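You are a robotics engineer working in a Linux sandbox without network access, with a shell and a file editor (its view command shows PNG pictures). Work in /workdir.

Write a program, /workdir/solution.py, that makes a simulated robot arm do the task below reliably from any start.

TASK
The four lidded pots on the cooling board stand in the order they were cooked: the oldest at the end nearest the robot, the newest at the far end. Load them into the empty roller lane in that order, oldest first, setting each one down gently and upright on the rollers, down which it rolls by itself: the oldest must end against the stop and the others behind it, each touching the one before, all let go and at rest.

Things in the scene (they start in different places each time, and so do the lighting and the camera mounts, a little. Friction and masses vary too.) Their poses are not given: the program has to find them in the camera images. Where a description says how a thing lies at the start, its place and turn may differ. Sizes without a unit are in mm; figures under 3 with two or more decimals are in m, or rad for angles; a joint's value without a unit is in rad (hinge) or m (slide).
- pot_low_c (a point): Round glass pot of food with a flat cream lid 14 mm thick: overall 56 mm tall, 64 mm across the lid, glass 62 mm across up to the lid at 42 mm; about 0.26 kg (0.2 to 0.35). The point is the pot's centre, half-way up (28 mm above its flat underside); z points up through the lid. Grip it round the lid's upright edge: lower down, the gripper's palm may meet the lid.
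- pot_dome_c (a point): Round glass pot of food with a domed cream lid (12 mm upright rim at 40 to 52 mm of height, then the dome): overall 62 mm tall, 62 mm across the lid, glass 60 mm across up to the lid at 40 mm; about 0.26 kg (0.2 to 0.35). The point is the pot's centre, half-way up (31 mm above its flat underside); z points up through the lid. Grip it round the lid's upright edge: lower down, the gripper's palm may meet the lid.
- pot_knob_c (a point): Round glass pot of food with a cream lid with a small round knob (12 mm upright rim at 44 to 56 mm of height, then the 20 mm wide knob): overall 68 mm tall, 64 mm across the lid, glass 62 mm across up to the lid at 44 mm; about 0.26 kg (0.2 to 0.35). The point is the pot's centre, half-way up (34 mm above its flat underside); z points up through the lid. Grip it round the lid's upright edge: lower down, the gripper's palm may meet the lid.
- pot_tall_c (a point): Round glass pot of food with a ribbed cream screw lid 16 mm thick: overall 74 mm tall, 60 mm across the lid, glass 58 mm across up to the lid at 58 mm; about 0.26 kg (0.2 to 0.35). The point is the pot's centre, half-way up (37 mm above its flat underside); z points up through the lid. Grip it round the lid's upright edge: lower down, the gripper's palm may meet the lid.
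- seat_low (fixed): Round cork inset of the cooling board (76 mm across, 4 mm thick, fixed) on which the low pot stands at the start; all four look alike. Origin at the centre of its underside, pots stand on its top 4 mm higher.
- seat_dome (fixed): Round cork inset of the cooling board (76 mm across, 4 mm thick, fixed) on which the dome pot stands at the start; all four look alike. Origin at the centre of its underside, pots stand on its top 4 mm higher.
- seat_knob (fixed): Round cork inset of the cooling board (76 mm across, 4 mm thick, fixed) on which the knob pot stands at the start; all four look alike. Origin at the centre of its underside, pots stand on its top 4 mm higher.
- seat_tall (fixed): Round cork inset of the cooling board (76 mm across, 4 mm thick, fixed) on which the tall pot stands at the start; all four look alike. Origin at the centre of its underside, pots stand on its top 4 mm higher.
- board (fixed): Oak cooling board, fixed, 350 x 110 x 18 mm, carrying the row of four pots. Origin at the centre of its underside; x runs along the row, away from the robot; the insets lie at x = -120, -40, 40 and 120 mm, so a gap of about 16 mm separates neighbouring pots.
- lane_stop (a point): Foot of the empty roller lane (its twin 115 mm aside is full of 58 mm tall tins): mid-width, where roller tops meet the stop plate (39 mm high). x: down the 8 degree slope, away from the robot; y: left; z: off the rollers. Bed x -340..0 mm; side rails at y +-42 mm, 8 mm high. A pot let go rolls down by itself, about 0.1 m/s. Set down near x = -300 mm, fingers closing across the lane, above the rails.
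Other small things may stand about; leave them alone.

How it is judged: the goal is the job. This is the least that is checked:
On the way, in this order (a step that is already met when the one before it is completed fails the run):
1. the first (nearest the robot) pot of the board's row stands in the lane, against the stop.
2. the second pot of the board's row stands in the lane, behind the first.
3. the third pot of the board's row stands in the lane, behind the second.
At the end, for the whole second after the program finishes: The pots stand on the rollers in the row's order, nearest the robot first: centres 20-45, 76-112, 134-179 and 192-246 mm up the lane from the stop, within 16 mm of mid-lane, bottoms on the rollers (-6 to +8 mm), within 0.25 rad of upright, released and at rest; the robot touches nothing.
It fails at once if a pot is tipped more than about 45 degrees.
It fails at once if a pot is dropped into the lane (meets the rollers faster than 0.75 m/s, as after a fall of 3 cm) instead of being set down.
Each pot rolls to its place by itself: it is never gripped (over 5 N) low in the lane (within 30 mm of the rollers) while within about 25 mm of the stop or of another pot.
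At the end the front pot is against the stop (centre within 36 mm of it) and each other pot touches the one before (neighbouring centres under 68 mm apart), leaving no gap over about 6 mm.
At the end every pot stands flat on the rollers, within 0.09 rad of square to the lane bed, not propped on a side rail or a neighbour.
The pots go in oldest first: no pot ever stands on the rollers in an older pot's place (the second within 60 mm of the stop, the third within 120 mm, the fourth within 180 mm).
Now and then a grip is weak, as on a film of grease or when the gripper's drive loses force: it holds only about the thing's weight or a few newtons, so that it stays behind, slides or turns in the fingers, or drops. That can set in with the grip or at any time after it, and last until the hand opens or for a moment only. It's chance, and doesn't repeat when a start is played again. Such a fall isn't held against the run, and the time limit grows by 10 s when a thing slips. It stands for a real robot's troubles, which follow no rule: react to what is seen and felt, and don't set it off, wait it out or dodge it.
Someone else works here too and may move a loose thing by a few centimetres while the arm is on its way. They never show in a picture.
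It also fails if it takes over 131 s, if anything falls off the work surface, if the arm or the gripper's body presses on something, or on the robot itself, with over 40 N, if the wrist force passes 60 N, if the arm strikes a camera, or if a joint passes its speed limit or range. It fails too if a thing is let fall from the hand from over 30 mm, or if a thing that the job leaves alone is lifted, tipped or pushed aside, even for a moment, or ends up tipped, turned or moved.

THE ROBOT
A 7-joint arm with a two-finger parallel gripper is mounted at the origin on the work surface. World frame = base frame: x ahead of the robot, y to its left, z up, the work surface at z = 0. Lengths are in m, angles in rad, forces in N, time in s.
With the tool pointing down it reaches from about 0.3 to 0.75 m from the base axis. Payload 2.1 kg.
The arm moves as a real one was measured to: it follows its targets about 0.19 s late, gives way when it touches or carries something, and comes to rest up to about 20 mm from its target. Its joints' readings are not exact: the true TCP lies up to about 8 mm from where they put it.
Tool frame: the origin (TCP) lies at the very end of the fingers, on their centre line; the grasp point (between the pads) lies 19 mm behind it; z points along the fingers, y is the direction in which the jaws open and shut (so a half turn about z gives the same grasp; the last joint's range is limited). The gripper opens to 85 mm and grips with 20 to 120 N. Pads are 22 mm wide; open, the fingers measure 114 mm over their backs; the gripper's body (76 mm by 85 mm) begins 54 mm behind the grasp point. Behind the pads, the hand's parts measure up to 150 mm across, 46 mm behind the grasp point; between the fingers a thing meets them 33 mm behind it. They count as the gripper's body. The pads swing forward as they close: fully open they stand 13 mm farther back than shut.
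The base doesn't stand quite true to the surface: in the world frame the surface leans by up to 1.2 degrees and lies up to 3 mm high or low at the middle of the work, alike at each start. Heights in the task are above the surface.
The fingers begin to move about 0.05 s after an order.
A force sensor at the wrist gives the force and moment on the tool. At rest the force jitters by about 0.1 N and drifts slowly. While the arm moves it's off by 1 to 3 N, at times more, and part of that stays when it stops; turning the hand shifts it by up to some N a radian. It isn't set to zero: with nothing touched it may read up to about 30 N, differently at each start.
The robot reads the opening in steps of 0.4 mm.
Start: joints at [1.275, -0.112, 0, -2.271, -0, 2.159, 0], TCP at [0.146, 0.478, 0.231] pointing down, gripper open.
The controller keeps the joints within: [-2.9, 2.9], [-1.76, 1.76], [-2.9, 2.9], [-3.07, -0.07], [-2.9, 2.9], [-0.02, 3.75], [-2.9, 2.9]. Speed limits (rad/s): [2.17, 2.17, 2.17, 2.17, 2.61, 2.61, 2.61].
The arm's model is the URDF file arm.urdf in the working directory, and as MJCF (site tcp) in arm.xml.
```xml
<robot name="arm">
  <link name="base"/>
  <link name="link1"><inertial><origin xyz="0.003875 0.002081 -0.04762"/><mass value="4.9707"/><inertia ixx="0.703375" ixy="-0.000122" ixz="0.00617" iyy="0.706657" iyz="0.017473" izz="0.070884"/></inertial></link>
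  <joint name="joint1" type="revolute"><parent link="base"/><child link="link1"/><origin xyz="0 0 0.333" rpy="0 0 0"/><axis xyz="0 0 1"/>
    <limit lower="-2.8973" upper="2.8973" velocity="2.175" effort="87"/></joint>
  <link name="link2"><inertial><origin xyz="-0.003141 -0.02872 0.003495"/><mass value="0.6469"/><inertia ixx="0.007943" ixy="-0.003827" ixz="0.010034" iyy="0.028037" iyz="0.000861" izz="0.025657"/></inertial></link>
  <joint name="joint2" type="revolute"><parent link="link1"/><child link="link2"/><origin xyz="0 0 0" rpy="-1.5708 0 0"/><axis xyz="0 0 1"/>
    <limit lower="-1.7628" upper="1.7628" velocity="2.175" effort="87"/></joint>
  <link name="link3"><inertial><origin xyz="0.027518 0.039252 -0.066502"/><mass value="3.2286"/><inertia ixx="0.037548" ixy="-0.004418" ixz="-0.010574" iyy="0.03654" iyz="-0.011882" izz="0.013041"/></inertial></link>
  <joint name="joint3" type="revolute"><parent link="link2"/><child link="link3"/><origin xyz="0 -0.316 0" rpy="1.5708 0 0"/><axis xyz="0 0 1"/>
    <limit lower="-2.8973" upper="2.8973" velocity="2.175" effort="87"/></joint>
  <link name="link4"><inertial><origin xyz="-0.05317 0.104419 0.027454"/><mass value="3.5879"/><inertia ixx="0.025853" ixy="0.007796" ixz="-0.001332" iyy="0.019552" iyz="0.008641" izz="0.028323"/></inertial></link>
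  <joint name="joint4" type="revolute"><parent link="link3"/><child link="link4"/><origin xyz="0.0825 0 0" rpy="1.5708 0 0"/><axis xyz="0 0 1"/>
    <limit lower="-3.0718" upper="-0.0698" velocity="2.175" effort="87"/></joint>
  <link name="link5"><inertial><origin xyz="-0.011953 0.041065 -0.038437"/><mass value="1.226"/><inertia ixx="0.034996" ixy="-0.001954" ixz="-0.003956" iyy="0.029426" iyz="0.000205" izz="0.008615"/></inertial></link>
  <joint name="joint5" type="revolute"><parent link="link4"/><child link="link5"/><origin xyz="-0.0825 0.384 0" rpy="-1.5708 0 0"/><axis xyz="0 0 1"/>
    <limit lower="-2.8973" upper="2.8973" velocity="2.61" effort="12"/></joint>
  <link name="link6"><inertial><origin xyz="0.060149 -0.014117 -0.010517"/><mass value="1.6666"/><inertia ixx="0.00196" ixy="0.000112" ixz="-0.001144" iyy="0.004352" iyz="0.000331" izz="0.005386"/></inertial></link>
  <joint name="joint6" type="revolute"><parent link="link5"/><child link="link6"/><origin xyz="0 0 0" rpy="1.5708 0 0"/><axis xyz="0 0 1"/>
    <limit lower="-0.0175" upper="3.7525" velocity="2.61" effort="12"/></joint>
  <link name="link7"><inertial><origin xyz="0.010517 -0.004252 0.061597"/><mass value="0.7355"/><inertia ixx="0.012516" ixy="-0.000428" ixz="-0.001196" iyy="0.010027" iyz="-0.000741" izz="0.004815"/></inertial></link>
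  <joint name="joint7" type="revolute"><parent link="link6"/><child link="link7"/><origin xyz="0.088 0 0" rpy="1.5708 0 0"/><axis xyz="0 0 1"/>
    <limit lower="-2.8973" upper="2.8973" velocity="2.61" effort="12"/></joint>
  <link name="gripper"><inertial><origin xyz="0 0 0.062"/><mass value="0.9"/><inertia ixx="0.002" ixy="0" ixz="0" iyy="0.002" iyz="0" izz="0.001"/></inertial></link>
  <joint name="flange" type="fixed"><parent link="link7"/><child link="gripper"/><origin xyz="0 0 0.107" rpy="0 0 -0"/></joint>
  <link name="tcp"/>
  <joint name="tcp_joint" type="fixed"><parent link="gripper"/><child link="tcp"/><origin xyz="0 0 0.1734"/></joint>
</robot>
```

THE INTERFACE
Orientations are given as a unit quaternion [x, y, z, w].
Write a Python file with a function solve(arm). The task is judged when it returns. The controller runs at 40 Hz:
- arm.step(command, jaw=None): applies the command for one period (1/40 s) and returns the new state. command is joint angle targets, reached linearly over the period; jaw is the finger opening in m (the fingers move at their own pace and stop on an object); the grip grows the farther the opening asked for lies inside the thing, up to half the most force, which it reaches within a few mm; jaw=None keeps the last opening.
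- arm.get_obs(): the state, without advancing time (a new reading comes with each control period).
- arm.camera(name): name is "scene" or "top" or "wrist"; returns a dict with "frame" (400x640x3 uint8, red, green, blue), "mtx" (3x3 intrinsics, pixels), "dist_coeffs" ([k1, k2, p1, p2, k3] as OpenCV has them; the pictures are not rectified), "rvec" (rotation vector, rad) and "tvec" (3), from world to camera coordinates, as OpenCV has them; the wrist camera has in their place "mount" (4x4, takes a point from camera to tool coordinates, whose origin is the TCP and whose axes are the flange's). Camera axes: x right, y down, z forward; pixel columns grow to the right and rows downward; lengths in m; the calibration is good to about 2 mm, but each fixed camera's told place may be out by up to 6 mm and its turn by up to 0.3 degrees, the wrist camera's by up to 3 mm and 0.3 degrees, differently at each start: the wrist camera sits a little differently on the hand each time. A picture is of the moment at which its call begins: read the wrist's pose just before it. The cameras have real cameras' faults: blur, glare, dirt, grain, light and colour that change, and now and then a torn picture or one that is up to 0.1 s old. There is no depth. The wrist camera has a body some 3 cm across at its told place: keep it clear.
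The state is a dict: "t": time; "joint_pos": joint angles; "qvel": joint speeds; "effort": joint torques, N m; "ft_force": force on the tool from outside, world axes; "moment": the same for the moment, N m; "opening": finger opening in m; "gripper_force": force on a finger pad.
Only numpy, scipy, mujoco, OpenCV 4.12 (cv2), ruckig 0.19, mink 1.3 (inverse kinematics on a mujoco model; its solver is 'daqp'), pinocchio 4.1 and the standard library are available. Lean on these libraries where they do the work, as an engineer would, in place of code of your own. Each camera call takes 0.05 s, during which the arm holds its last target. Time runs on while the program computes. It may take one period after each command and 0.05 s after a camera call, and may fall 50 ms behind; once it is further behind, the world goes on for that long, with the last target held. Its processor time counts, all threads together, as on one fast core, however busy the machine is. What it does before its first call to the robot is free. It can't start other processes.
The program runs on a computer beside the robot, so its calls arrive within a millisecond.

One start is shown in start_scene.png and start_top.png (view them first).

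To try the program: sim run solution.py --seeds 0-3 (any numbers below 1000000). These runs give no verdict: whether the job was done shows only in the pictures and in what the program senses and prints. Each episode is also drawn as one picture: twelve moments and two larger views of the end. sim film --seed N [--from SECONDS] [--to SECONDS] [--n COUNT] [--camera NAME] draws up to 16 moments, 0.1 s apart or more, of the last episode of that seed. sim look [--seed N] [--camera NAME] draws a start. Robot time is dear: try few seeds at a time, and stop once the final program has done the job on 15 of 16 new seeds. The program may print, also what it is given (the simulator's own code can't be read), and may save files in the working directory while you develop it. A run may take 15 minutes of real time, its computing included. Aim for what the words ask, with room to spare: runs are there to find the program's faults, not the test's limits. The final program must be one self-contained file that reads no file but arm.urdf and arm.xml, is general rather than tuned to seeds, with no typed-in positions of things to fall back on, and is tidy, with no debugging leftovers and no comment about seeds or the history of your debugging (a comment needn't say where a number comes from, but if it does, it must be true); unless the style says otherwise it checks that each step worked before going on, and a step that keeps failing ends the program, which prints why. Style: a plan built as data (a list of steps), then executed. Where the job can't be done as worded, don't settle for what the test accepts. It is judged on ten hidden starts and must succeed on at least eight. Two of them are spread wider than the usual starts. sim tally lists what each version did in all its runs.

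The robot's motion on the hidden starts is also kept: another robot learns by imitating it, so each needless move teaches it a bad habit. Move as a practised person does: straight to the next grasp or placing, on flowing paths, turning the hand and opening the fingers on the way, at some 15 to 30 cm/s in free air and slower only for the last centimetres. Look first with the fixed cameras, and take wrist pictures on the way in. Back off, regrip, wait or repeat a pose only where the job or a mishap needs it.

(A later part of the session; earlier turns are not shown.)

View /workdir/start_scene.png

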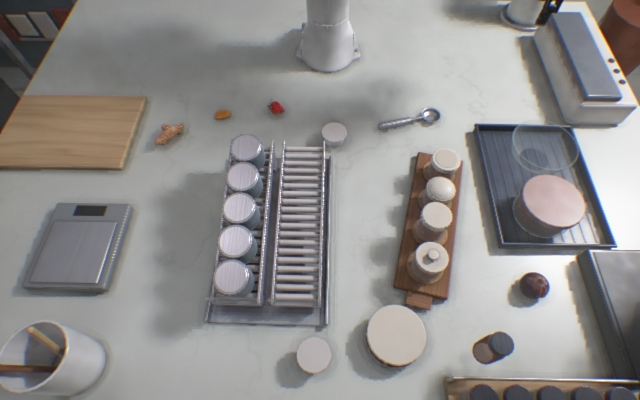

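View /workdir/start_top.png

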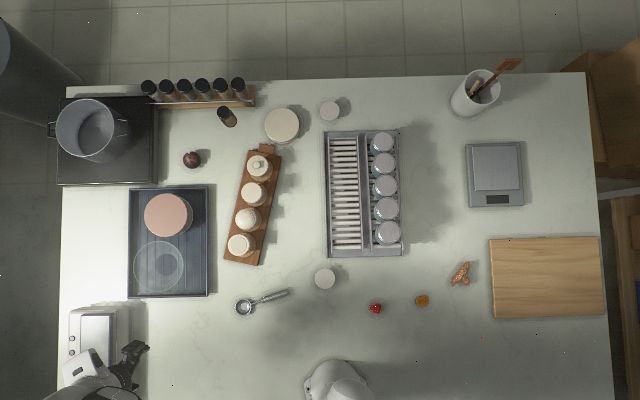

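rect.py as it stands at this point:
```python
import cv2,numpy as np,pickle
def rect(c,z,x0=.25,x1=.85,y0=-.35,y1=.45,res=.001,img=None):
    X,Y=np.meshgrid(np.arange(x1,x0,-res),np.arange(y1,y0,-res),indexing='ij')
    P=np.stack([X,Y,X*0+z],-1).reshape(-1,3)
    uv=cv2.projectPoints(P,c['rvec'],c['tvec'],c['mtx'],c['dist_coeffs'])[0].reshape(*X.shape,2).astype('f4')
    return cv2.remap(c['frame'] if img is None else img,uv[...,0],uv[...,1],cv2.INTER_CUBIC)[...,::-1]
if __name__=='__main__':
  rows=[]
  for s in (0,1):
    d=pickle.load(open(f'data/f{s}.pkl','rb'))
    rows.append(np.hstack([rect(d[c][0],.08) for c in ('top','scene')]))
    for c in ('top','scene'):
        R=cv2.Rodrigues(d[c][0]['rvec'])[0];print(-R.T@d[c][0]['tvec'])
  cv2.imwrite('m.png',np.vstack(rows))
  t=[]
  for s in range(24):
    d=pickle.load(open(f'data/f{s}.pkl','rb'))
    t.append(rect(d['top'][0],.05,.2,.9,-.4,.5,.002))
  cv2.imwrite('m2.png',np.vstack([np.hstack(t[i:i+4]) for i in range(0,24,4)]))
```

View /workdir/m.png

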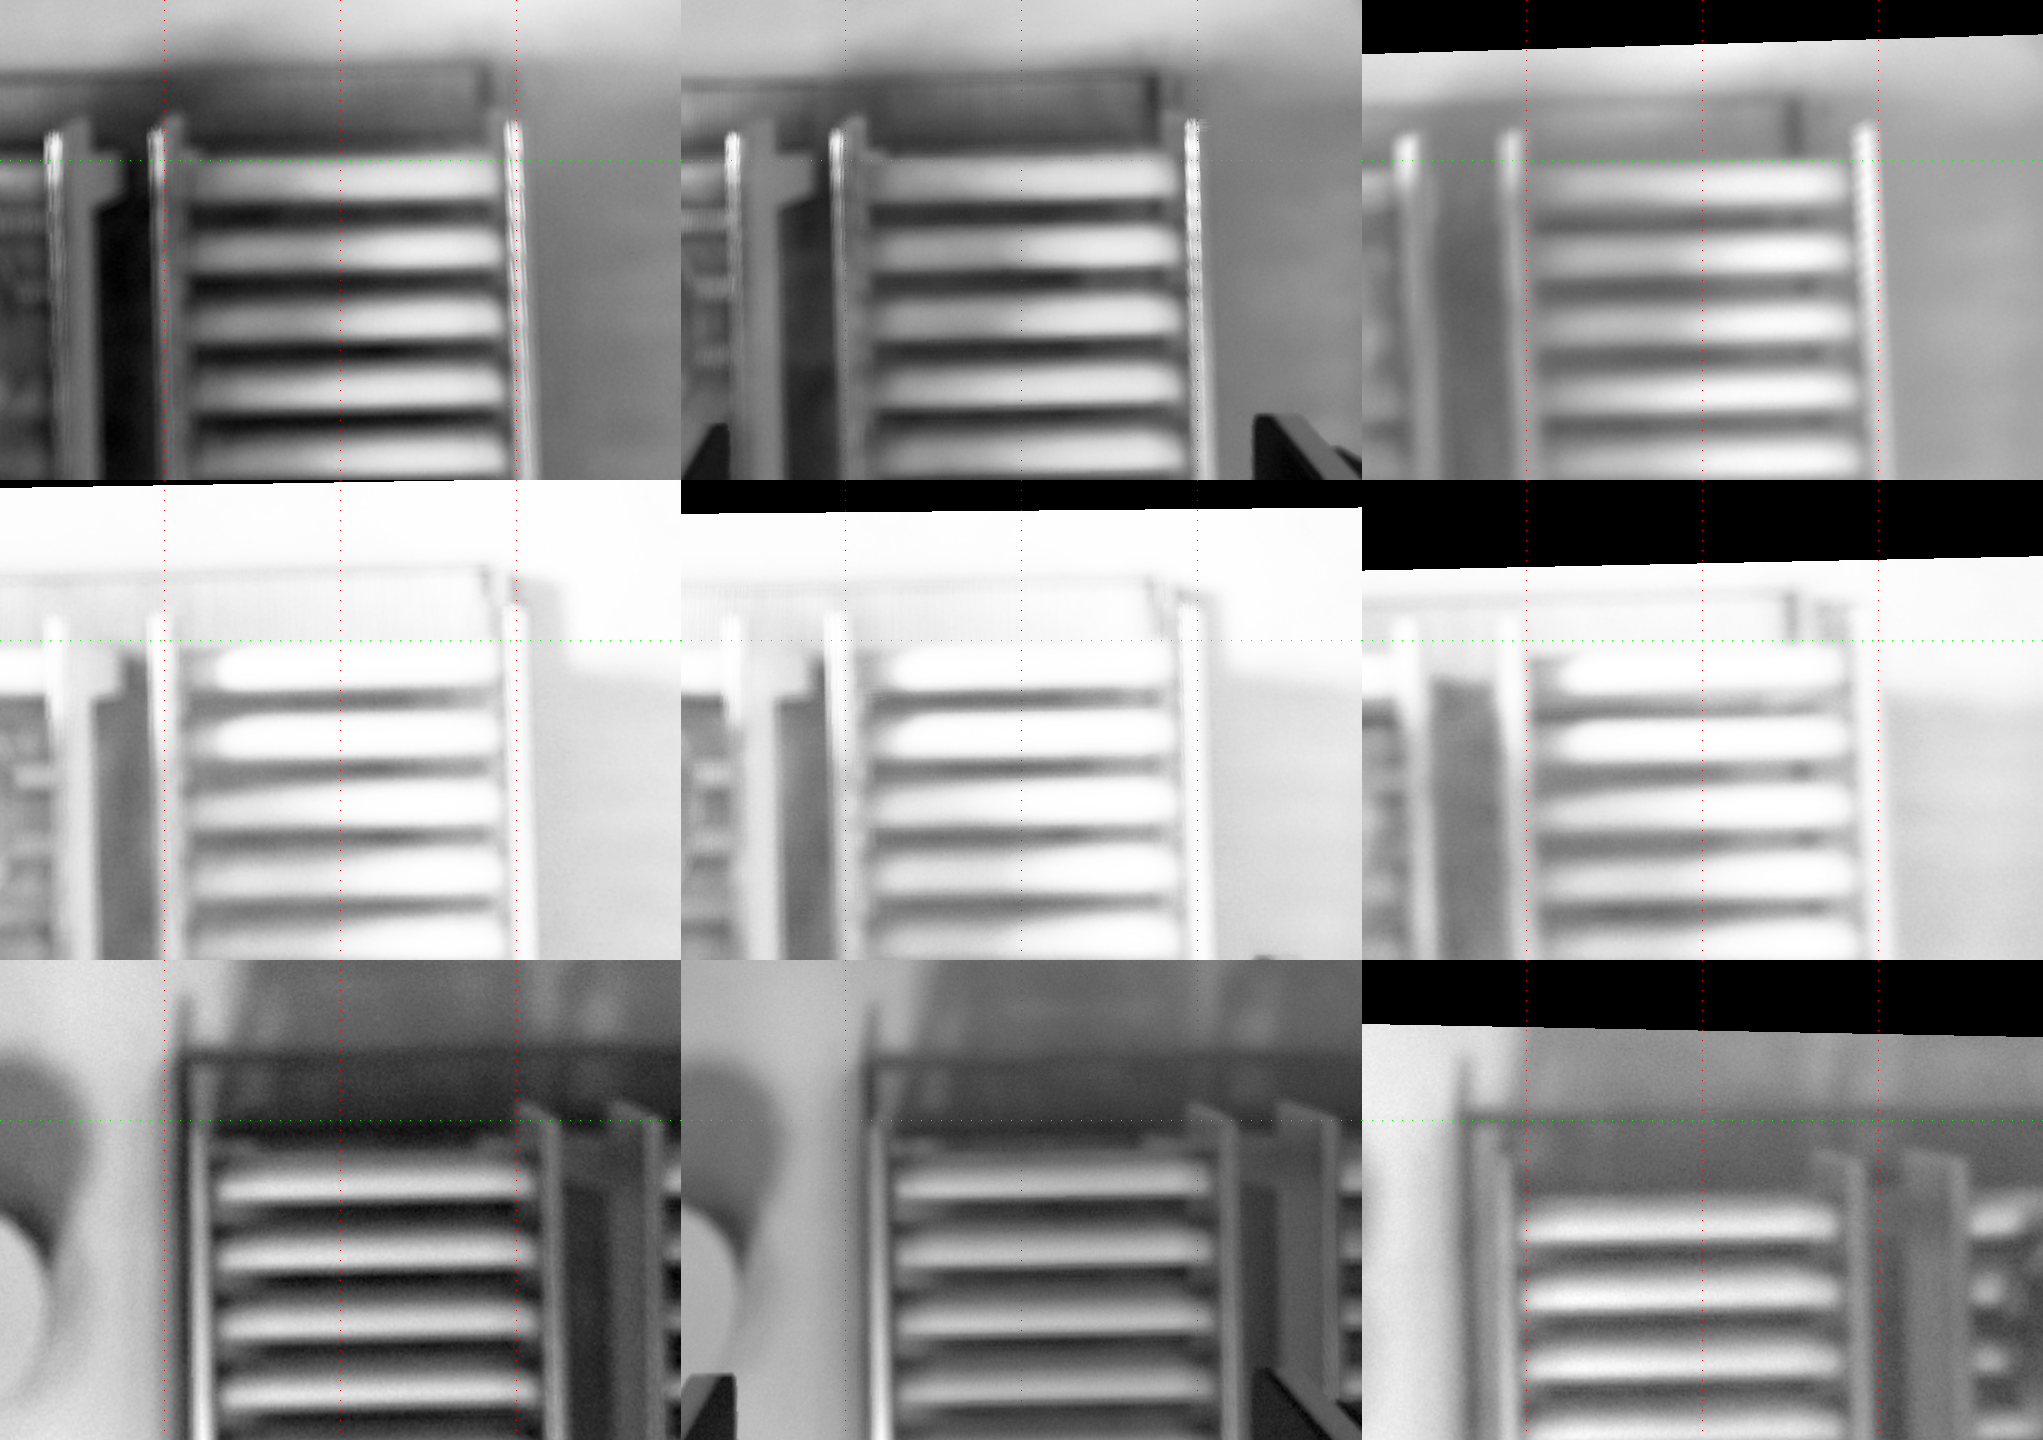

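```bash
cd /workdir; cat > solution.py <<'E'
"""Load the four pots from the cooling board into the empty roller lane, oldest first.

The fixed cameras find the board, the pots and the lane. Wrist pictures taken on the way
in correct each grasp and each placing, and the wrist force ends the set-down.
A pose is (x, y, z, yaw) in the world frame.
"""
from collections import deque, namedtuple
from dataclasses import dataclass

import cv2
import mink
import mujoco
import numpy as np
import ruckig
from scipy.spatial.transform import Rotation

DT = 0.025

# Pots: lid radius, and height of the top of the lid's upright rim.
Kind = namedtuple("Kind", "radius height")
KINDS = (Kind(0.032, 0.056), Kind(0.031, 0.052), Kind(0.030, 0.074))  # low or knob, dome, tall
ANY_KIND = Kind(0.031, 0.062)
RIM = 0.013

# Board.
BOARD_HALF = (0.175, 0.055)
BOARD_TOP = 0.018
SEAT_TOP = 0.022
SEATS = (-0.12, -0.04, 0.04, 0.12)

# Lane. Its pose is that of the set-down spot, on the roller tops at mid-width.
SLOPE = np.radians(8)
SPOT_TO_STOP = 0.295
SPOT_HEIGHT = 0.080
PITCH = 0.0176
ROLLERS = SPOT_TO_STOP - 0.012 - PITCH * np.arange(19)  # from the stop upwards
RAIL_Y, RAIL_TOP = 0.044, 0.008
TWIN_Y = 0.115
TIN_HEIGHT = 0.058

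# Hand.
JAW_OPEN, JAW_GRIP, JAW_EMPTY = 0.085, 0.045, 0.053
GRIP_DEPTH = 0.030  # TCP below the top of the rim: the rim then lies mid-pad
FAST, SLOW, TOUCH = 0.27, 0.10, 0.03
TRIES = 4


class Mishap(Exception):
    """A step went wrong in a way that another try at the same pot may mend."""


class Failure(Exception):
    """The job cannot go on."""


# ---------------------------------------------------------------- geometry

def turn(yaw, tilt=0.0):
    return Rotation.from_euler("ZY", [yaw, tilt]).as_matrix()


def span(half, step):
    n = round(half / step)
    return np.arange(-n, n + 1) * step


def lattice(*axes):
    """All combinations of the axes' values, one to a row."""
    return np.stack(np.meshgrid(*axes, indexing="ij"), -1).reshape(-1, len(axes))


def place(poses, points, tilt=0.0):
    """World positions (..., n, 3) of a model's n points for each of the poses (..., 4)."""
    x, y, z = (points @ turn(0, tilt).T).astype(np.float32).T
    px, py, pz, yaw = np.moveaxis(np.asarray(poses, np.float32), -1, 0)[..., None]
    c, s = np.cos(yaw), np.sin(yaw)
    return np.stack([px + c * x - s * y, py + s * x + c * y, pz + z], -1)


def circle(n):
    angles = np.linspace(0, 2 * np.pi, n, endpoint=False)
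    return np.stack([np.cos(angles), np.sin(angles), np.zeros(n)], -1)


def distance(a, b):
    """Distance in the horizontal plane."""
    return np.linalg.norm(np.asarray(a)[..., :2] - np.asarray(b)[..., :2], axis=-1)


def weighted_median(rows, weights):
    rows, weights = np.array(rows), np.array(weights)
    order = rows.argsort(0)
    middle = (weights[order].cumsum(0) >= weights.sum() / 2).argmax(0)
    return np.take_along_axis(rows, order, 0)[middle, np.arange(rows.shape[1])]


# ---------------------------------------------------------------- vision

class View:
    """A picture, with the transform that takes points into its camera's frame."""

    def __init__(self, shot, to_camera, blur):
        self.to_camera = to_camera.astype(np.float32)
        self.eye = np.linalg.inv(to_camera)[:3, 3]
        self.mtx = shot["mtx"].astype(np.float32)
        self.radial = shot["dist_coeffs"][[0, 1, 4]].astype(np.float32)
        rgb = cv2.log(cv2.GaussianBlur(shot["frame"].astype(np.float32), (0, 0), blur) + 12)
        self.light = rgb[..., 1].copy()
        self.warmth = rgb[..., 0] - rgb[..., 2]

    def project(self, points):
        p = points.astype(np.float32) @ self.to_camera[:3, :3].T + self.to_camera[:3, 3]
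        x, y = p[..., 0] / p[..., 2], p[..., 1] / p[..., 2]
        r2 = x * x + y * y
        k1, k2, k3 = self.radial
        s = 1 + r2 * (k1 + r2 * (k2 + r2 * k3))
        return self.mtx[0, 0] * x * s + self.mtx[0, 2], self.mtx[1, 1] * y * s + self.mtx[1, 2]

    def sample(self, image, points):
        """The image's values at the points; NaN where they are out of sight."""
        u, v = self.project(points)
        n = u.shape[-1]
        return cv2.remap(image, u.reshape(-1, n), v.reshape(-1, n), cv2.INTER_LINEAR,
                         borderMode=cv2.BORDER_CONSTANT, borderValue=np.nan).reshape(u.shape)

    def shows(self, point, margin):
        u, v = self.project(point[:3])
        rows, columns = self.light.shape
        return margin < u < columns - margin and margin < v < rows - margin

    def hide(self, points):
        """Blank out what lies behind the convex body with these corners."""
        hull = cv2.convexHull(np.stack(self.project(points), -1).astype(np.int32))
        for image in (self.light, self.warmth):
            cv2.fillConvexPoly(image, hull, np.nan)


def search(score, pose, stages, up=(0, 0, 1)):
    """Best (pose, score) on ever finer grids of (half-range, step) for x, y, z and yaw."""
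    for stage in stages:
        steps = lattice(*(span(*axis) if axis else [0.0] for axis in stage))
        basis = np.eye(4)
        basis[:3, :3] = turn(pose[3]).T
        basis[2, :3] = up
        poses = pose + steps @ basis
        scores = score(poses)
        pose = poses[scores.argmax()]
    return pose, float(scores.max())


def support(contrast, scale, least=0.5):
    """Mean saturated contrast of the points in sight, marked down if few are in sight."""
    seen = np.isfinite(contrast).sum(-1)
    return np.nansum(np.tanh(contrast / scale), -1) / np.maximum(seen, least * contrast.shape[-1])


def ridge(view, poses, points, across):
    """How much lighter the lane's points are than both their sides."""
    middle, left, right = (view.sample(view.light, place(poses, points + k * np.array(across), SLOPE))
                           for k in (0, 1, -1))
    return middle - np.maximum(left, right)


def roller_ridges(view, poses, xs, ys=(-0.028, 0.0, 0.028)):
    return ridge(view, poses, lattice(xs, ys, [-0.004]), (PITCH / 2, 0, 0))


def rail_ridges(view, poses, xs, ys, width):
    return ridge(view, poses, lattice(xs, ys, [RAIL_TOP]), (0, width, 0))


def lane_end(view, poses):
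    """Evidence that the rollers end where the poses say they do."""
    last, beyond = (support(roller_ridges(view, poses, [x]), 0.15, 1)
                    for x in (ROLLERS[-1], ROLLERS[-1] - PITCH))
    return last - np.maximum(beyond, 0)


def reach_map(view, image, yaw, tilt, height, step):
    """The arm's reach as seen from above, rows along the yaw: (values, world points)."""
    xs, ys = span(0.38, step), span(0.5, step)
    points = place([0.52, 0.0, height, yaw], lattice(xs, ys, [0]), tilt).reshape(len(xs), len(ys), 3)
    return np.nan_to_num(view.sample(image, points)), points


def find_board(view):
    """The board is the wood-coloured strip of the right size, best seen along its edges."""
    step = 0.005
    x, y = np.abs(np.meshgrid(*(span(h + 0.015, step) for h in BOARD_HALF), indexing="ij"))
    wood = (x < BOARD_HALF[0] + step / 2) & (y < BOARD_HALF[1] + step / 2)
    template = (wood * np.where(y > ANY_KIND.radius, 1.0, 0.4)).astype(np.float32)
    found = []
    for yaw in np.radians(span(40, 2)):
        warmth, points = reach_map(view, view.warmth, yaw, 0, BOARD_TOP, step)
        _, score, _, (j, i) = cv2.minMaxLoc(cv2.matchTemplate(warmth, template, cv2.TM_CCOEFF_NORMED))
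        found.append((np.r_[points[i + x.shape[0] // 2, j + x.shape[1] // 2], yaw], score))
    return max(found, key=lambda f: f[1])


def find_rollers(view):
    """Rough pose of the empty lane: the longest band striped at the rollers' pitch."""
    step = 0.003
    middle = ROLLERS.mean()
    found = []
    for yaw in np.radians(span(32, 4)):
        light, points = reach_map(view, view.light, yaw, SLOPE, SPOT_HEIGHT - middle * np.sin(SLOPE), step)
        stripes = np.tanh((light - cv2.blur(light, (1, 6))) / 0.1)
        phase = (2 * np.pi * step / PITCH * np.arange(len(light), dtype=np.float32))[:, None]
        strength = np.hypot(*(cv2.blur(stripes * wave(phase), (25, 18)) for wave in (np.cos, np.sin)))
        _, score, _, (j, i) = cv2.minMaxLoc(cv2.blur(strength, (1, 101)))
        x, y, _ = points[i, j] - middle * turn(yaw, SLOPE)[:, 0]
        found.append((np.array([x, y, SPOT_HEIGHT, yaw]), score))
    return max(found, key=lambda f: f[1])[0]


def fit_lane_afar(view, guess):
    """Pose of the whole, empty lane in a fixed camera's picture."""
    def score(poses):
        return (support(roller_ridges(view, poses, ROLLERS), 0.25) + 0.2 * lane_end(view, poses)
                + 0.6 * support(rail_ridges(view, poses, ROLLERS[::2], (-RAIL_Y, RAIL_Y), 0.005), 0.15))
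    return search(score, guess, (((0.036, 0.003), (0.021, 0.003), None, (0.06, 0.02)),
                                 ((0.003, 0.001), (0.004, 0.001), None, (0.02, 0.005))))


def twin_side(views, poses):
    """+1 if the lane of tins lies to the left of the empty one, else -1."""
    def score(side):
        rails = side * (TWIN_Y + np.array([-RAIL_Y, RAIL_Y]))
        return sum(support(rail_ridges(view, pose, ROLLERS, rails, 0.005), 0.15)
                   + support(np.abs(roller_ridges(view, pose, ROLLERS, [side * TWIN_Y])), 0.15)
                   for view, pose in zip(views, poses))
    return max((-1, 1), key=score)


def fit_lane_near(view, guess, side):
    """Pose of the lane's upper end in a wrist picture."""
    rails = (-RAIL_Y, RAIL_Y, side * (TWIN_Y - RAIL_Y))
    along = np.linspace(-0.044, 0.046, 10)

    def score(poses):
        return (support(rail_ridges(view, poses, along, rails, 0.004), 0.12)
                + 0.6 * support(roller_ridges(view, poses, ROLLERS[-6:], (-0.03, 0.03)), 0.2, 0.3))
    return search(score, guess, (((0.009, 0.0045), (0.018, 0.002), (0.012, 0.006), (0.05, 0.025)),
                                 ((0.003, 0.0015), (0.0015, 0.0005), (0.006, 0.002), (0.02, 0.01))))


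def lid_score(view, poses, radius, gap):
    """Contrast across the outline of an upright lid whose top is centred on the poses."""
    outward = circle(36)
    rim = radius * outward
    facing = ((view.eye - poses[:, :3].mean(0) - rim) * outward).sum(-1) > 0
    rim[facing, 2] = -RIM
    inside, outside = (view.sample(view.light, poses[:, None, :3] + rim + k * gap * outward)
                       for k in (-1, 1))
    return support(inside - outside, 0.3, 0.75)


def fit_lid(view, guess, radius, reach, others=(), depth=0.024):
    """Centre of the top of the lid near the guess; its size in the picture gives its height."""
    def rough(poses):
        scores = lid_score(view, poses, radius, 0.004)
        for other in others:
            scores[distance(poses, other) < 0.045] = -1
        return scores
    pose, score = search(rough, np.r_[guess[:3], 0], (((reach, 0.003), (reach, 0.003), None, None),))
    if depth:
        ray = (view.eye - pose[:3]) / (view.eye - pose[:3])[2]
        for gap, across, along in ((0.002, (0.004, 0.001), (depth, 0.004)),
                                   (0.0012, (0.001, 0.0005), (0.004, 0.001))):
            pose, score = search(lambda poses: lid_score(view, poses, radius, gap), pose,
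                                 ((across, across, along, None),), ray)
    return pose[:3], score


def bare_rollers(view, lane):
    """For each roller, how clearly its stripe shows."""
    ridges = roller_ridges(view, lane, ROLLERS, span(0.016, 0.004)).reshape(len(ROLLERS), -1)
    return np.nan_to_num(ridges).mean(1)


# ---------------------------------------------------------------- motion

class Axes:
    """Jerk-limited motion of a few coordinates towards a goal that may change on the way."""

    def __init__(self, start, acceleration):
        n = len(start)
        self.generator = ruckig.Ruckig(n, DT)
        self.input, self.output = ruckig.InputParameter(n), ruckig.OutputParameter(n)
        self.input.current_position = list(start)
        self.input.max_acceleration = list(acceleration)
        self.input.max_jerk = [7 * a for a in acceleration]
        self.input.synchronization = ruckig.Synchronization.Phase
        self.aim(start, np.ones(n))

    @property
    def now(self):
        return np.array(self.input.current_position)

    def aim(self, goal, speed):
        self.goal = np.array(goal, float)
        self.input.target_position = list(self.goal)
        self.input.max_velocity = list(speed)

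    def advance(self):
        self.generator.update(self.input, self.output)
        self.output.pass_to_input(self.input)


class Robot:
    """Moves the hand, level travel and height apart so that they blend into arcs."""

    LAG = 8  # periods by which the joints trail their targets
    FRICTION = np.array([0.005, 0.009, 0.005, 0.007, 0.010, 0.014, 0.015])  # dead band, rad
    FLIP = np.diag([1.0, -1.0, -1.0])  # between tool axes and hand axes (z up)

    def __init__(self, arm):
        model = mujoco.MjModel.from_xml_path("arm.xml")
        self.wanted, self.actual = mink.Configuration(model), mink.Configuration(model)
        self.tcp_task = mink.FrameTask("tcp", "site", 1.0, 1.0, lm_damping=1e-3)
        self.elbow_task = mink.PostureTask(model, [0, 0, 0.05, 0, 0, 0, 0])
        self.elbow_task.set_target(np.zeros(7))
        self.limits = [mink.ConfigurationLimit(model)]
        self.arm = arm
        self.forces = deque(maxlen=16)
        self.read(arm.get_obs())
        self.wanted.update(self.actual.q)
        yaw = np.arctan2(self.hand[1, 0], self.hand[0, 0])
        self.level = Axes([*self.position[:2], yaw, 0.0], (0.7, 0.7, 3.0, 1.5))
        self.height = Axes([self.position[2]], (0.9,))
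        self.past = deque([(self.wanted.q, self.position)] * self.LAG, maxlen=self.LAG)
        self.trim = np.zeros(7)
        self.jaw = JAW_OPEN
        self.clock = self.last_glance = self.time

    def read(self, obs):
        self.obs, self.time, self.opening = obs, obs["t"], obs["opening"]
        self.actual.update(np.array(obs["joint_pos"]))
        self.hand = self.actual.get_transform_frame_to_world("tcp", "site").as_matrix()
        self.hand[:3, :3] = self.hand[:3, :3] @ self.FLIP
        self.position = self.hand[:3, 3]
        self.velocity = self.hand[:3, :3] @ self.FLIP @ self.actual.get_frame_jacobian("tcp", "site")[:3] @ obs["qvel"]
        self.forces.append(obs["ft_force"][2])

    @property
    def to_go(self):
        """Level distance from the commanded point to the goal."""
        return distance(self.level.now, self.level.goal)

    @property
    def astray(self):
        """Level distance of the hand from where it should be by now."""
        return distance(self.position, self.past[0][1])

    def travel(self, point, yaw, tilt=0.0):
        goal = np.array([point[0], point[1], yaw, tilt])
        if np.array_equal(goal, self.level.goal):
            return
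        way = np.abs(goal - self.level.now)[:2]
        share = np.maximum(way / (np.linalg.norm(way) + 1e-9), 0.4)
        self.level.aim(goal, [*(FAST * share), 1.2, 0.5])

    def halt(self):
        braking = 0.25 * np.array(self.level.input.current_velocity)
        x, y, yaw, tilt = self.level.now + braking
        self.travel((x, y), yaw, tilt)

    def lift(self, z, speed=FAST):
        self.height.aim([z], [speed])

    def tick(self, lead=0, touching=False):
        """One control period. The integral trim rests while the hand touches something."""
        before = self.wanted.q
        periods = int(np.clip(round((self.time - self.clock) / DT) + 1 + lead, 1, 3))
        self.clock = self.time + DT * (1 + lead)
        for _ in range(periods):
            self.level.advance()
            self.height.advance()
        x, y, yaw, tilt = self.level.now
        point = np.array([x, y, self.height.now[0]])
        self.tcp_task.set_target(mink.SE3.from_rotation_and_translation(
            mink.SO3.from_matrix(turn(yaw, tilt) @ self.FLIP), point))
        for _ in range(2):
            self.wanted.integrate_inplace(mink.solve_ik(
                self.wanted, [self.tcp_task, self.elbow_task], DT, "daqp", 1e-6, limits=self.limits), DT)
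        q = self.wanted.q
        speed = (q - before) / (periods * DT)
        if not touching:
            calm = 1 / (1 + (np.maximum(np.abs(speed), np.abs(self.obs["qvel"])) / 0.15) ** 2)
            self.trim = np.clip(self.trim + 2.5 * DT * calm * (self.past[0][0] - self.actual.q), -0.04, 0.04)
        self.past.extend([(q, point)] * periods)
        self.read(self.arm.step(q + self.trim + self.FRICTION * np.tanh(speed / 0.03), self.jaw))

    def wait(self, seconds, touching=False):
        for _ in range(round(seconds / DT)):
            self.tick(touching=touching)

    def glance_due(self, interval):
        return self.time - self.last_glance >= interval

    def glance(self):
        """A wrist picture taken in passing, with the fingers blanked out: (view, hand's pose)."""
        self.tick(lead=1)
        shot = self.arm.camera("wrist")
        hand, opening = self.hand, self.opening
        to_hand = shot["mount"].copy()
        to_hand[:3] = self.FLIP @ to_hand[:3]
        view = View(shot, np.linalg.inv(hand @ to_hand), 1.2)
        for side in (-1, 1):
            finger = np.vstack([lattice((-0.014, 0.014), (-0.003, 0.014), [0.004]),
                                lattice((-0.024, 0.014), (-0.003, 0.05), [0.055])])
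            view.hide(((finger + [0, opening / 2, 0]) * [1, side, 1]) @ hand[:3, :3].T + hand[:3, 3])
        self.time = self.last_glance = self.arm.get_obs()["t"]
        return view, hand

    def look(self, name, count=1):
        """A fixed camera's view; the median of several pictures drops torn ones."""
        shots = [self.arm.camera(name) for _ in range(count)]
        shot = dict(shots[0], frame=np.median([s["frame"] for s in shots], 0)) if count > 1 else shots[0]
        to_camera = np.eye(4)
        to_camera[:3, :3], to_camera[:3, 3] = cv2.Rodrigues(shot["rvec"])[0], shot["tvec"]
        self.time = self.arm.get_obs()["t"]
        return View(shot, to_camera, 0.6)


# ---------------------------------------------------------------- the job

@dataclass
class Pot:
    number: int
    lid: np.ndarray = None  # centre of the top of its rim
    yaw: float = 0.0  # of the hand that grips it
    kind: Kind = ANY_KIND
    in_hand: np.ndarray = None  # the lid's centre in hand axes
    loaded: bool = False
    tries: int = 0


class Job:
    def __init__(self, robot):
        self.robot = robot
        self.pots = [Pot(n + 1) for n in range(len(SEATS))]
        self.lane_fits, self.lane_weights = [], []

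    def survey(self, _):
        """Find the board, its pots and the empty lane with the fixed cameras."""
        top, scene = (self.robot.look(name, 3) for name in ("top", "scene"))
        board, score = find_board(top)
        if score < 0.3:
            raise Mishap("the board is not to be seen")
        for pot, x in zip(self.pots, SEATS):
            seat = place(board, np.array([[x, 0, SEAT_TOP - BOARD_TOP + ANY_KIND.height]]))[0]
            pot.lid, score = fit_lid(top, seat, ANY_KIND.radius, 0.018, depth=0)
            pot.yaw = board[3]
            if score < 0.15:
                raise Mishap(f"pot {pot.number} is not to be seen on the board")
        guess = find_rollers(top)
        poses, scores = zip(*(fit_lane_afar(view, guess) for view in (top, scene)))
        if max(scores) < 0.5:
            raise Mishap("the empty lane is not to be seen")
        self.lane = self.lane_afar = np.average(poses, 0, np.maximum(scores, 0) ** 2)
        self.twin = twin_side((top, scene), poses)
        self.lane_in_scene = poses[1]

    def over_rack(self, point):
        """Height of the rack's top that lies between the point and the set-down spot."""
        aside = (np.asarray(point[:2]) - self.lane[:2]) @ turn(self.lane[3])[:2, 1]
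        return self.lane[2] + (TIN_HEIGHT + 0.005 if aside * self.twin > 0.045 else RAIL_TOP + 0.01)

    def reach(self, pot):
        """Bring the open fingers round the lid, following it in the wrist pictures."""
        robot = self.robot
        others = [p.lid for p in self.pots if p is not pot and not p.loaded]
        cruise = max(self.over_rack(pot.lid) + 0.025, pot.lid[2] + 0.075)
        heights, sure, unloaded = [], False, np.median(robot.forces)
        deadline = robot.time + 8
        robot.jaw = JAW_OPEN
        while True:
            robot.travel(pot.lid, pot.yaw)
            off = distance(robot.position, pot.lid)
            above = robot.position[2] - pot.lid[2]
            lined_up = sure and robot.to_go < 0.004 and robot.astray < 0.005
            if lined_up or (above < 0.005 and off < 0.009):
                low = robot.height.now[0] < pot.lid[2] + 0.01
                robot.lift(pot.lid[2] - GRIP_DEPTH, SLOW if low else 0.16)
            else:
                robot.lift(cruise if robot.to_go > 0.08 else pot.lid[2] + 0.025, 0.16)
            if abs(above + GRIP_DEPTH) < 0.004 and off < 0.005:
                return
            if above > 0.02:
                unloaded = np.median(robot.forces)
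            elif robot.forces[-1] - unloaded > 12:
                raise Mishap("the fingers met something on the way down")
            if robot.time > deadline:
                raise Mishap("the fingers did not get round it" if sure else "it is not to be seen")
            if off < 0.11 and above > -0.005 and robot.glance_due(0.2):
                view, _ = robot.glance()
                if not view.shows(pot.lid, 60):
                    continue
                lid, score = fit_lid(view, pot.lid, ANY_KIND.radius, 0.054, others)
                if score > 0.3:
                    heights.append(lid[2])
                    sure = off < 0.04 and distance(lid, pot.lid) < 0.006
                    pot.lid = np.r_[lid[:2], np.median(heights[-5:])]
            else:
                robot.tick()

    def see_in_hand(self, pot, view, hand):
        """Update where the lid lies in the hand."""
        guess = hand[:3, :3] @ pot.in_hand + hand[:3, 3]
        to_world, eye = view.to_camera, view.eye
        view.to_camera = (to_world @ hand).astype(np.float32)
        view.eye = np.linalg.inv(view.to_camera)[:3, 3]
        lid, score = fit_lid(view, pot.in_hand, pot.kind.radius, 0.009)
        view.to_camera, view.eye = to_world, eye
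        print("hand", round(self.robot.time, 2), lid.round(4), round(score, 2))
        if score > 0.25:
            pot.in_hand = lid

    def grip(self, pot):
        """Close on the lid; its width tells which pot this is."""
        robot = self.robot
        robot.jaw = JAW_GRIP
        openings = deque(maxlen=4)
        deadline = robot.time + 1.5
        while robot.time < deadline and not (len(openings) == 4 and np.ptp(openings) < 0.0005
                                             and robot.opening < 0.075):
            robot.tick(touching=True)
            openings.append(robot.opening)
        if not JAW_EMPTY < robot.opening < 0.07:
            raise Mishap(f"the fingers closed to {1000 * robot.opening:.0f} mm")
        pot.kind = min(KINDS, key=lambda kind: abs(2 * kind.radius - robot.opening))
        pot.in_hand = np.array([0, 0, pot.lid[2] - robot.position[2]])
        print("grip", round(robot.time, 2), robot.opening, pot.lid.round(4), robot.position.round(4))

    def check_held(self):
        if self.robot.opening < JAW_EMPTY:
            raise Mishap("it slipped from the fingers")

    def see_lane(self, view, hand, pot):
        """Add a wrist picture's fit of the lane, trusted less the faster the hand moves."""
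        body = np.vstack([(pot.kind.radius + 0.003) * circle(16) + pot.in_hand - [0, 0, z]
                          for z in (0, pot.kind.height + 0.003)])
        view.hide(body @ hand[:3, :3].T + hand[:3, 3])
        pose, score = fit_lane_near(view, self.lane_afar, self.twin)
        print("lane", round(self.robot.time, 2), pose.round(4), round(score, 2), self.robot.velocity.round(2))
        if score > 0.3:
            self.lane_fits.append(pose)
            self.lane_weights.append(score ** 2 / (1 + (np.linalg.norm(self.robot.velocity[:2]) / 0.04) ** 2))
            self.lane = weighted_median(self.lane_fits, self.lane_weights)

    def set_down_point(self, pot):
        """Where the TCP is when the held pot stands on the set-down spot."""
        underside = pot.in_hand - [0, 0, pot.kind.height]
        return self.lane[:3] - turn(self.lane[3], SLOPE) @ underside

    def carry(self, pot):
        """Lift the pot and take it over the lane, until it hangs lined up just above the rails."""
        robot = self.robot
        start = robot.position[2]
        clearance = max(self.over_rack(pot.lid) + 0.025, SEAT_TOP + 0.095)
        deadline = robot.time + 9
        while True:
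            goal = self.set_down_point(pot)
            hang = pot.kind.height - pot.in_hand[2]
            under_way = robot.height.now[0] > start + 0.04 or distance(robot.level.now, pot.lid) > 0.02
            if under_way:
                robot.travel(goal, self.lane[3], SLOPE)
            arriving = under_way and robot.to_go < 0.045
            robot.lift(goal[2] + 0.02 if arriving else clearance + hang, 0.14 if arriving else 0.22)
            if arriving and sum(self.lane_weights) > 0.15 and robot.to_go < 0.003 and robot.astray < 0.004:
                return
            if robot.time > deadline:
                raise Failure("the wrist camera does not show the lane")
            if robot.glance_due(0.2 if arriving else 0.35):
                view, hand = robot.glance()
                self.see_in_hand(pot, view, hand)
                if distance(hand[:3, 3], goal) < 0.06:
                    self.see_lane(view, hand, pot)
            else:
                robot.tick()
            self.check_held()

    def set_down(self, pot):
        """Lower the pot until the rollers bear it."""
        robot = self.robot
        floor = self.set_down_point(pot)[2]
        unloaded = np.median(robot.forces)
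        while True:
            robot.travel(self.set_down_point(pot), self.lane[3], SLOPE)
            robot.lift(floor - 0.025, SLOW if robot.height.now[0] > floor + 0.012 else TOUCH)
            above = robot.position[2] - floor
            if above > 0.012:
                unloaded = np.median(robot.forces)
            if min(robot.forces[-1], robot.forces[-2]) - unloaded > (4 if above < 0.012 else 7):
                break
            if above < -0.018:
                raise Mishap("it did not meet the rollers")
            if above > 0.015 and robot.glance_due(0.2):
                view, hand = robot.glance()
                self.see_in_hand(pot, view, hand)
                self.see_lane(view, hand, pot)
            else:
                robot.tick(touching=above < 0.005)
            self.check_held()
        print("touch", round(robot.time, 2), round(above, 4), (robot.position - self.set_down_point(pot)).round(4))
        robot.lift(robot.position[2] - 0.001, SLOW)

    def release(self, pot):
        """Open the fingers and rise clear of the pot as it rolls away."""
        robot = self.robot
        robot.jaw = JAW_OPEN
        deadline = robot.time + 1.5
        while robot.opening < 2 * pot.kind.radius + 0.008:
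            robot.tick(touching=True)
            if robot.time > deadline:
                raise Failure("the fingers do not open")
        pot.loaded = True
        clear = robot.position[2] + GRIP_DEPTH + 0.015
        robot.lift(clear + 0.04, 0.22)
        while robot.height.now[0] < clear:
            robot.tick()

    def confirm(self, pot):
        view = self.robot.look("scene")
        print("bare", bare_rollers(view, self.lane_in_scene).round(2).tolist())

    def finish(self, _):
        self.robot.wait(2)
        self.confirm(None)


Step = namedtuple("Step", "action pot")


def make_plan(job):
    plan = [Step(job.survey, None)]
    for pot in job.pots:
        plan += [Step(action, pot) for action in (job.reach, job.confirm, job.grip, job.carry, job.set_down, job.release)]
    return plan + [Step(job.finish, None)]


def solve(arm):
    job = Job(Robot(arm))
    for step in make_plan(job):
        try:
            step.action(step.pot)
        except (Mishap, Failure) as trouble:
            print("Stopped:", step.action.__name__, job.robot.time, trouble)
            job.robot.halt()
            for _ in range(5):
                job.robot.wait(.2); job.robot.glance()
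            job.robot.look("top"); job.robot.look("scene")
            return
E
cat > devtail.py <<'E'

_solve=solve
def solve(arm):
    import pickle,time,traceback
    D=dict(log=[],pics=[])
    class P:
        def step(s,q,jaw=None):
            o=arm.step(q,jaw);D['log'].append((o,np.array(q),jaw));return o
        def get_obs(s):return arm.get_obs()
        def camera(s,n):
            o=arm.get_obs();c=arm.camera(n);D['pics'].append((n,o,c));return c
    name=f'data/r{time.time_ns()%10**13//10**5}.pkl'
    try:_solve(P())
    except Exception: print(traceback.format_exc())
    print(name);pickle.dump(D,open(name,'wb'))
E
cat > off.py <<'E'
import pickle,time,numpy as np,solution as S
np.set_printoptions(precision=4,suppress=True,linewidth=200)
for s in range(24):
    d=pickle.load(open(f'data/f{s}.pkl','rb'))
    class A:
        i=0
        def get_obs(a):return d['obs']
        def camera(a,n):a.i+=1;return d[n][a.i%3]
    j=S.Job(S.Robot(A()));t=time.process_time();j.survey(None);t=time.process_time()-t
    print(s,j.lane,j.lane_in_scene-j.lane,j.twin,j.pots[0].lid,round(t,2))
E
python off.py
```

```text
0 [ 0.4912 -0.2055  0.08   -0.0574] [ 0.0051 -0.0014  0.      0.0026] 1 [0.4368 0.2328 0.084 ] 0.33
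1 [ 0.3797 -0.1184  0.08    0.1132] [ 0.0019  0.0015  0.     -0.0034] -1 [0.3608 0.2735 0.084 ] 0.31
2 [ 0.3497 -0.1725  0.08    0.0948] [ 0.0082 -0.0003  0.     -0.    ] 1 [0.342 0.284 0.084] 0.31
3 [ 0.4678 -0.126   0.08    0.0498] [0.0079 0.0026 0.     0.    ] -1 [0.3964 0.1844 0.084 ] 0.31
4 [ 0.4775 -0.2436  0.08    0.0869] [0.0205 0.0014 0.     0.0079] 1 [0.4503 0.2353 0.084 ] 0.31
5 [ 0.4342 -0.2214  0.08    0.0378] [0.0154 0.0029 0.     0.007 ] 1 [0.3716 0.2156 0.084 ] 0.3
6 [ 0.421  -0.0531  0.08    0.1166] [ 0.0089  0.0021 -0.     -0.002 ] -1 [0.3527 0.274  0.084 ] 0.31
7 [ 0.4842 -0.2737  0.08    0.0642] [0.0039 0.0008 0.     0.0056] 1 [0.4172 0.2232 0.084 ] 0.3
8 [ 0.4545 -0.209   0.08    0.1169] [ 0.016   0.0041 -0.     -0.0023] -1 [0.4067 0.1866 0.084 ] 0.31
9 [ 0.4683 -0.27    0.08    0.0426] [ 0.0066  0.0022 -0.     -0.0028] 1 [0.4523 0.1474 0.084 ] 0.31
10 [ 0.4247 -0.1072  0.08    0.0848] [0.01  0.003 0.    0.   ] -1 [0.3978 0.1917 0.084 ] 0.33
11 [ 0.4146 -0.193   0.08   -0.0803] [ 0.0119 -0.0019  0.      0.0055] 1 [0.3591 0.2667 0.084 ] 0.32
12 [ 0.3496 -0.2002  0.08   -0.0498] [-0.0149 -0.0003  0.     -0.    ] 1 [0.3324 0.2692 0.084 ] 0.32
13 [ 0.4079 -0.1326  0.08   -0.01  ] [ 0.0047 -0.0004  0.      0.    ] -1 [0.413  0.1871 0.084 ] 0.32
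14 [ 0.4768 -0.1393  0.08   -0.0898] [ 0.0101 -0.0007  0.      0.    ] -1 [0.4304 0.116  0.084 ] 0.32
15 [ 0.3763 -0.2555  0.08   -0.0199] [ 0.0005  0.0005  0.     -0.0051] 1 [0.3877 0.234  0.084 ] 0.32
16 [ 0.4185 -0.1612  0.08    0.062 ] [ 0.0027  0.0049  0.     -0.0021] 1 [0.3866 0.2778 0.084 ] 0.32
17 [ 0.4716 -0.1444  0.08    0.02  ] [-0.0035 -0.0026  0.      0.    ] -1 [0.4203 0.1453 0.084 ] 0.32
18 [ 0.3416 -0.1673  0.08   -0.1396] [ 0.0105  0.      0.     -0.    ] 1 [0.3359 0.2611 0.084 ] 0.31
19 [ 0.4755 -0.0974  0.08   -0.0848] [0.0087 0.0007 0.     0.    ] -1 [0.4008 0.2244 0.084 ] 0.32
20 [ 0.4599 -0.1312  0.08   -0.0873] [ 0.0057 -0.0033 -0.      0.0024] -1 [0.4119 0.226  0.084 ] 0.32
21 [ 0.4512 -0.1598  0.08    0.1075] [ 0.0053 -0.001   0.      0.0024] -1 [0.3924 0.2271 0.084 ] 0.32
22 [ 0.428  -0.0872  0.08   -0.1446] [ 0.0067  0.0022  0.     -0.    ] -1 [0.3841 0.1684 0.084 ] 0.32
23 [ 0.4404 -0.2348  0.08   -0.1119] [0.0087 0.0034 0.     0.0023] 1 [0.3941 0.2114 0.084 ] 0.32
```

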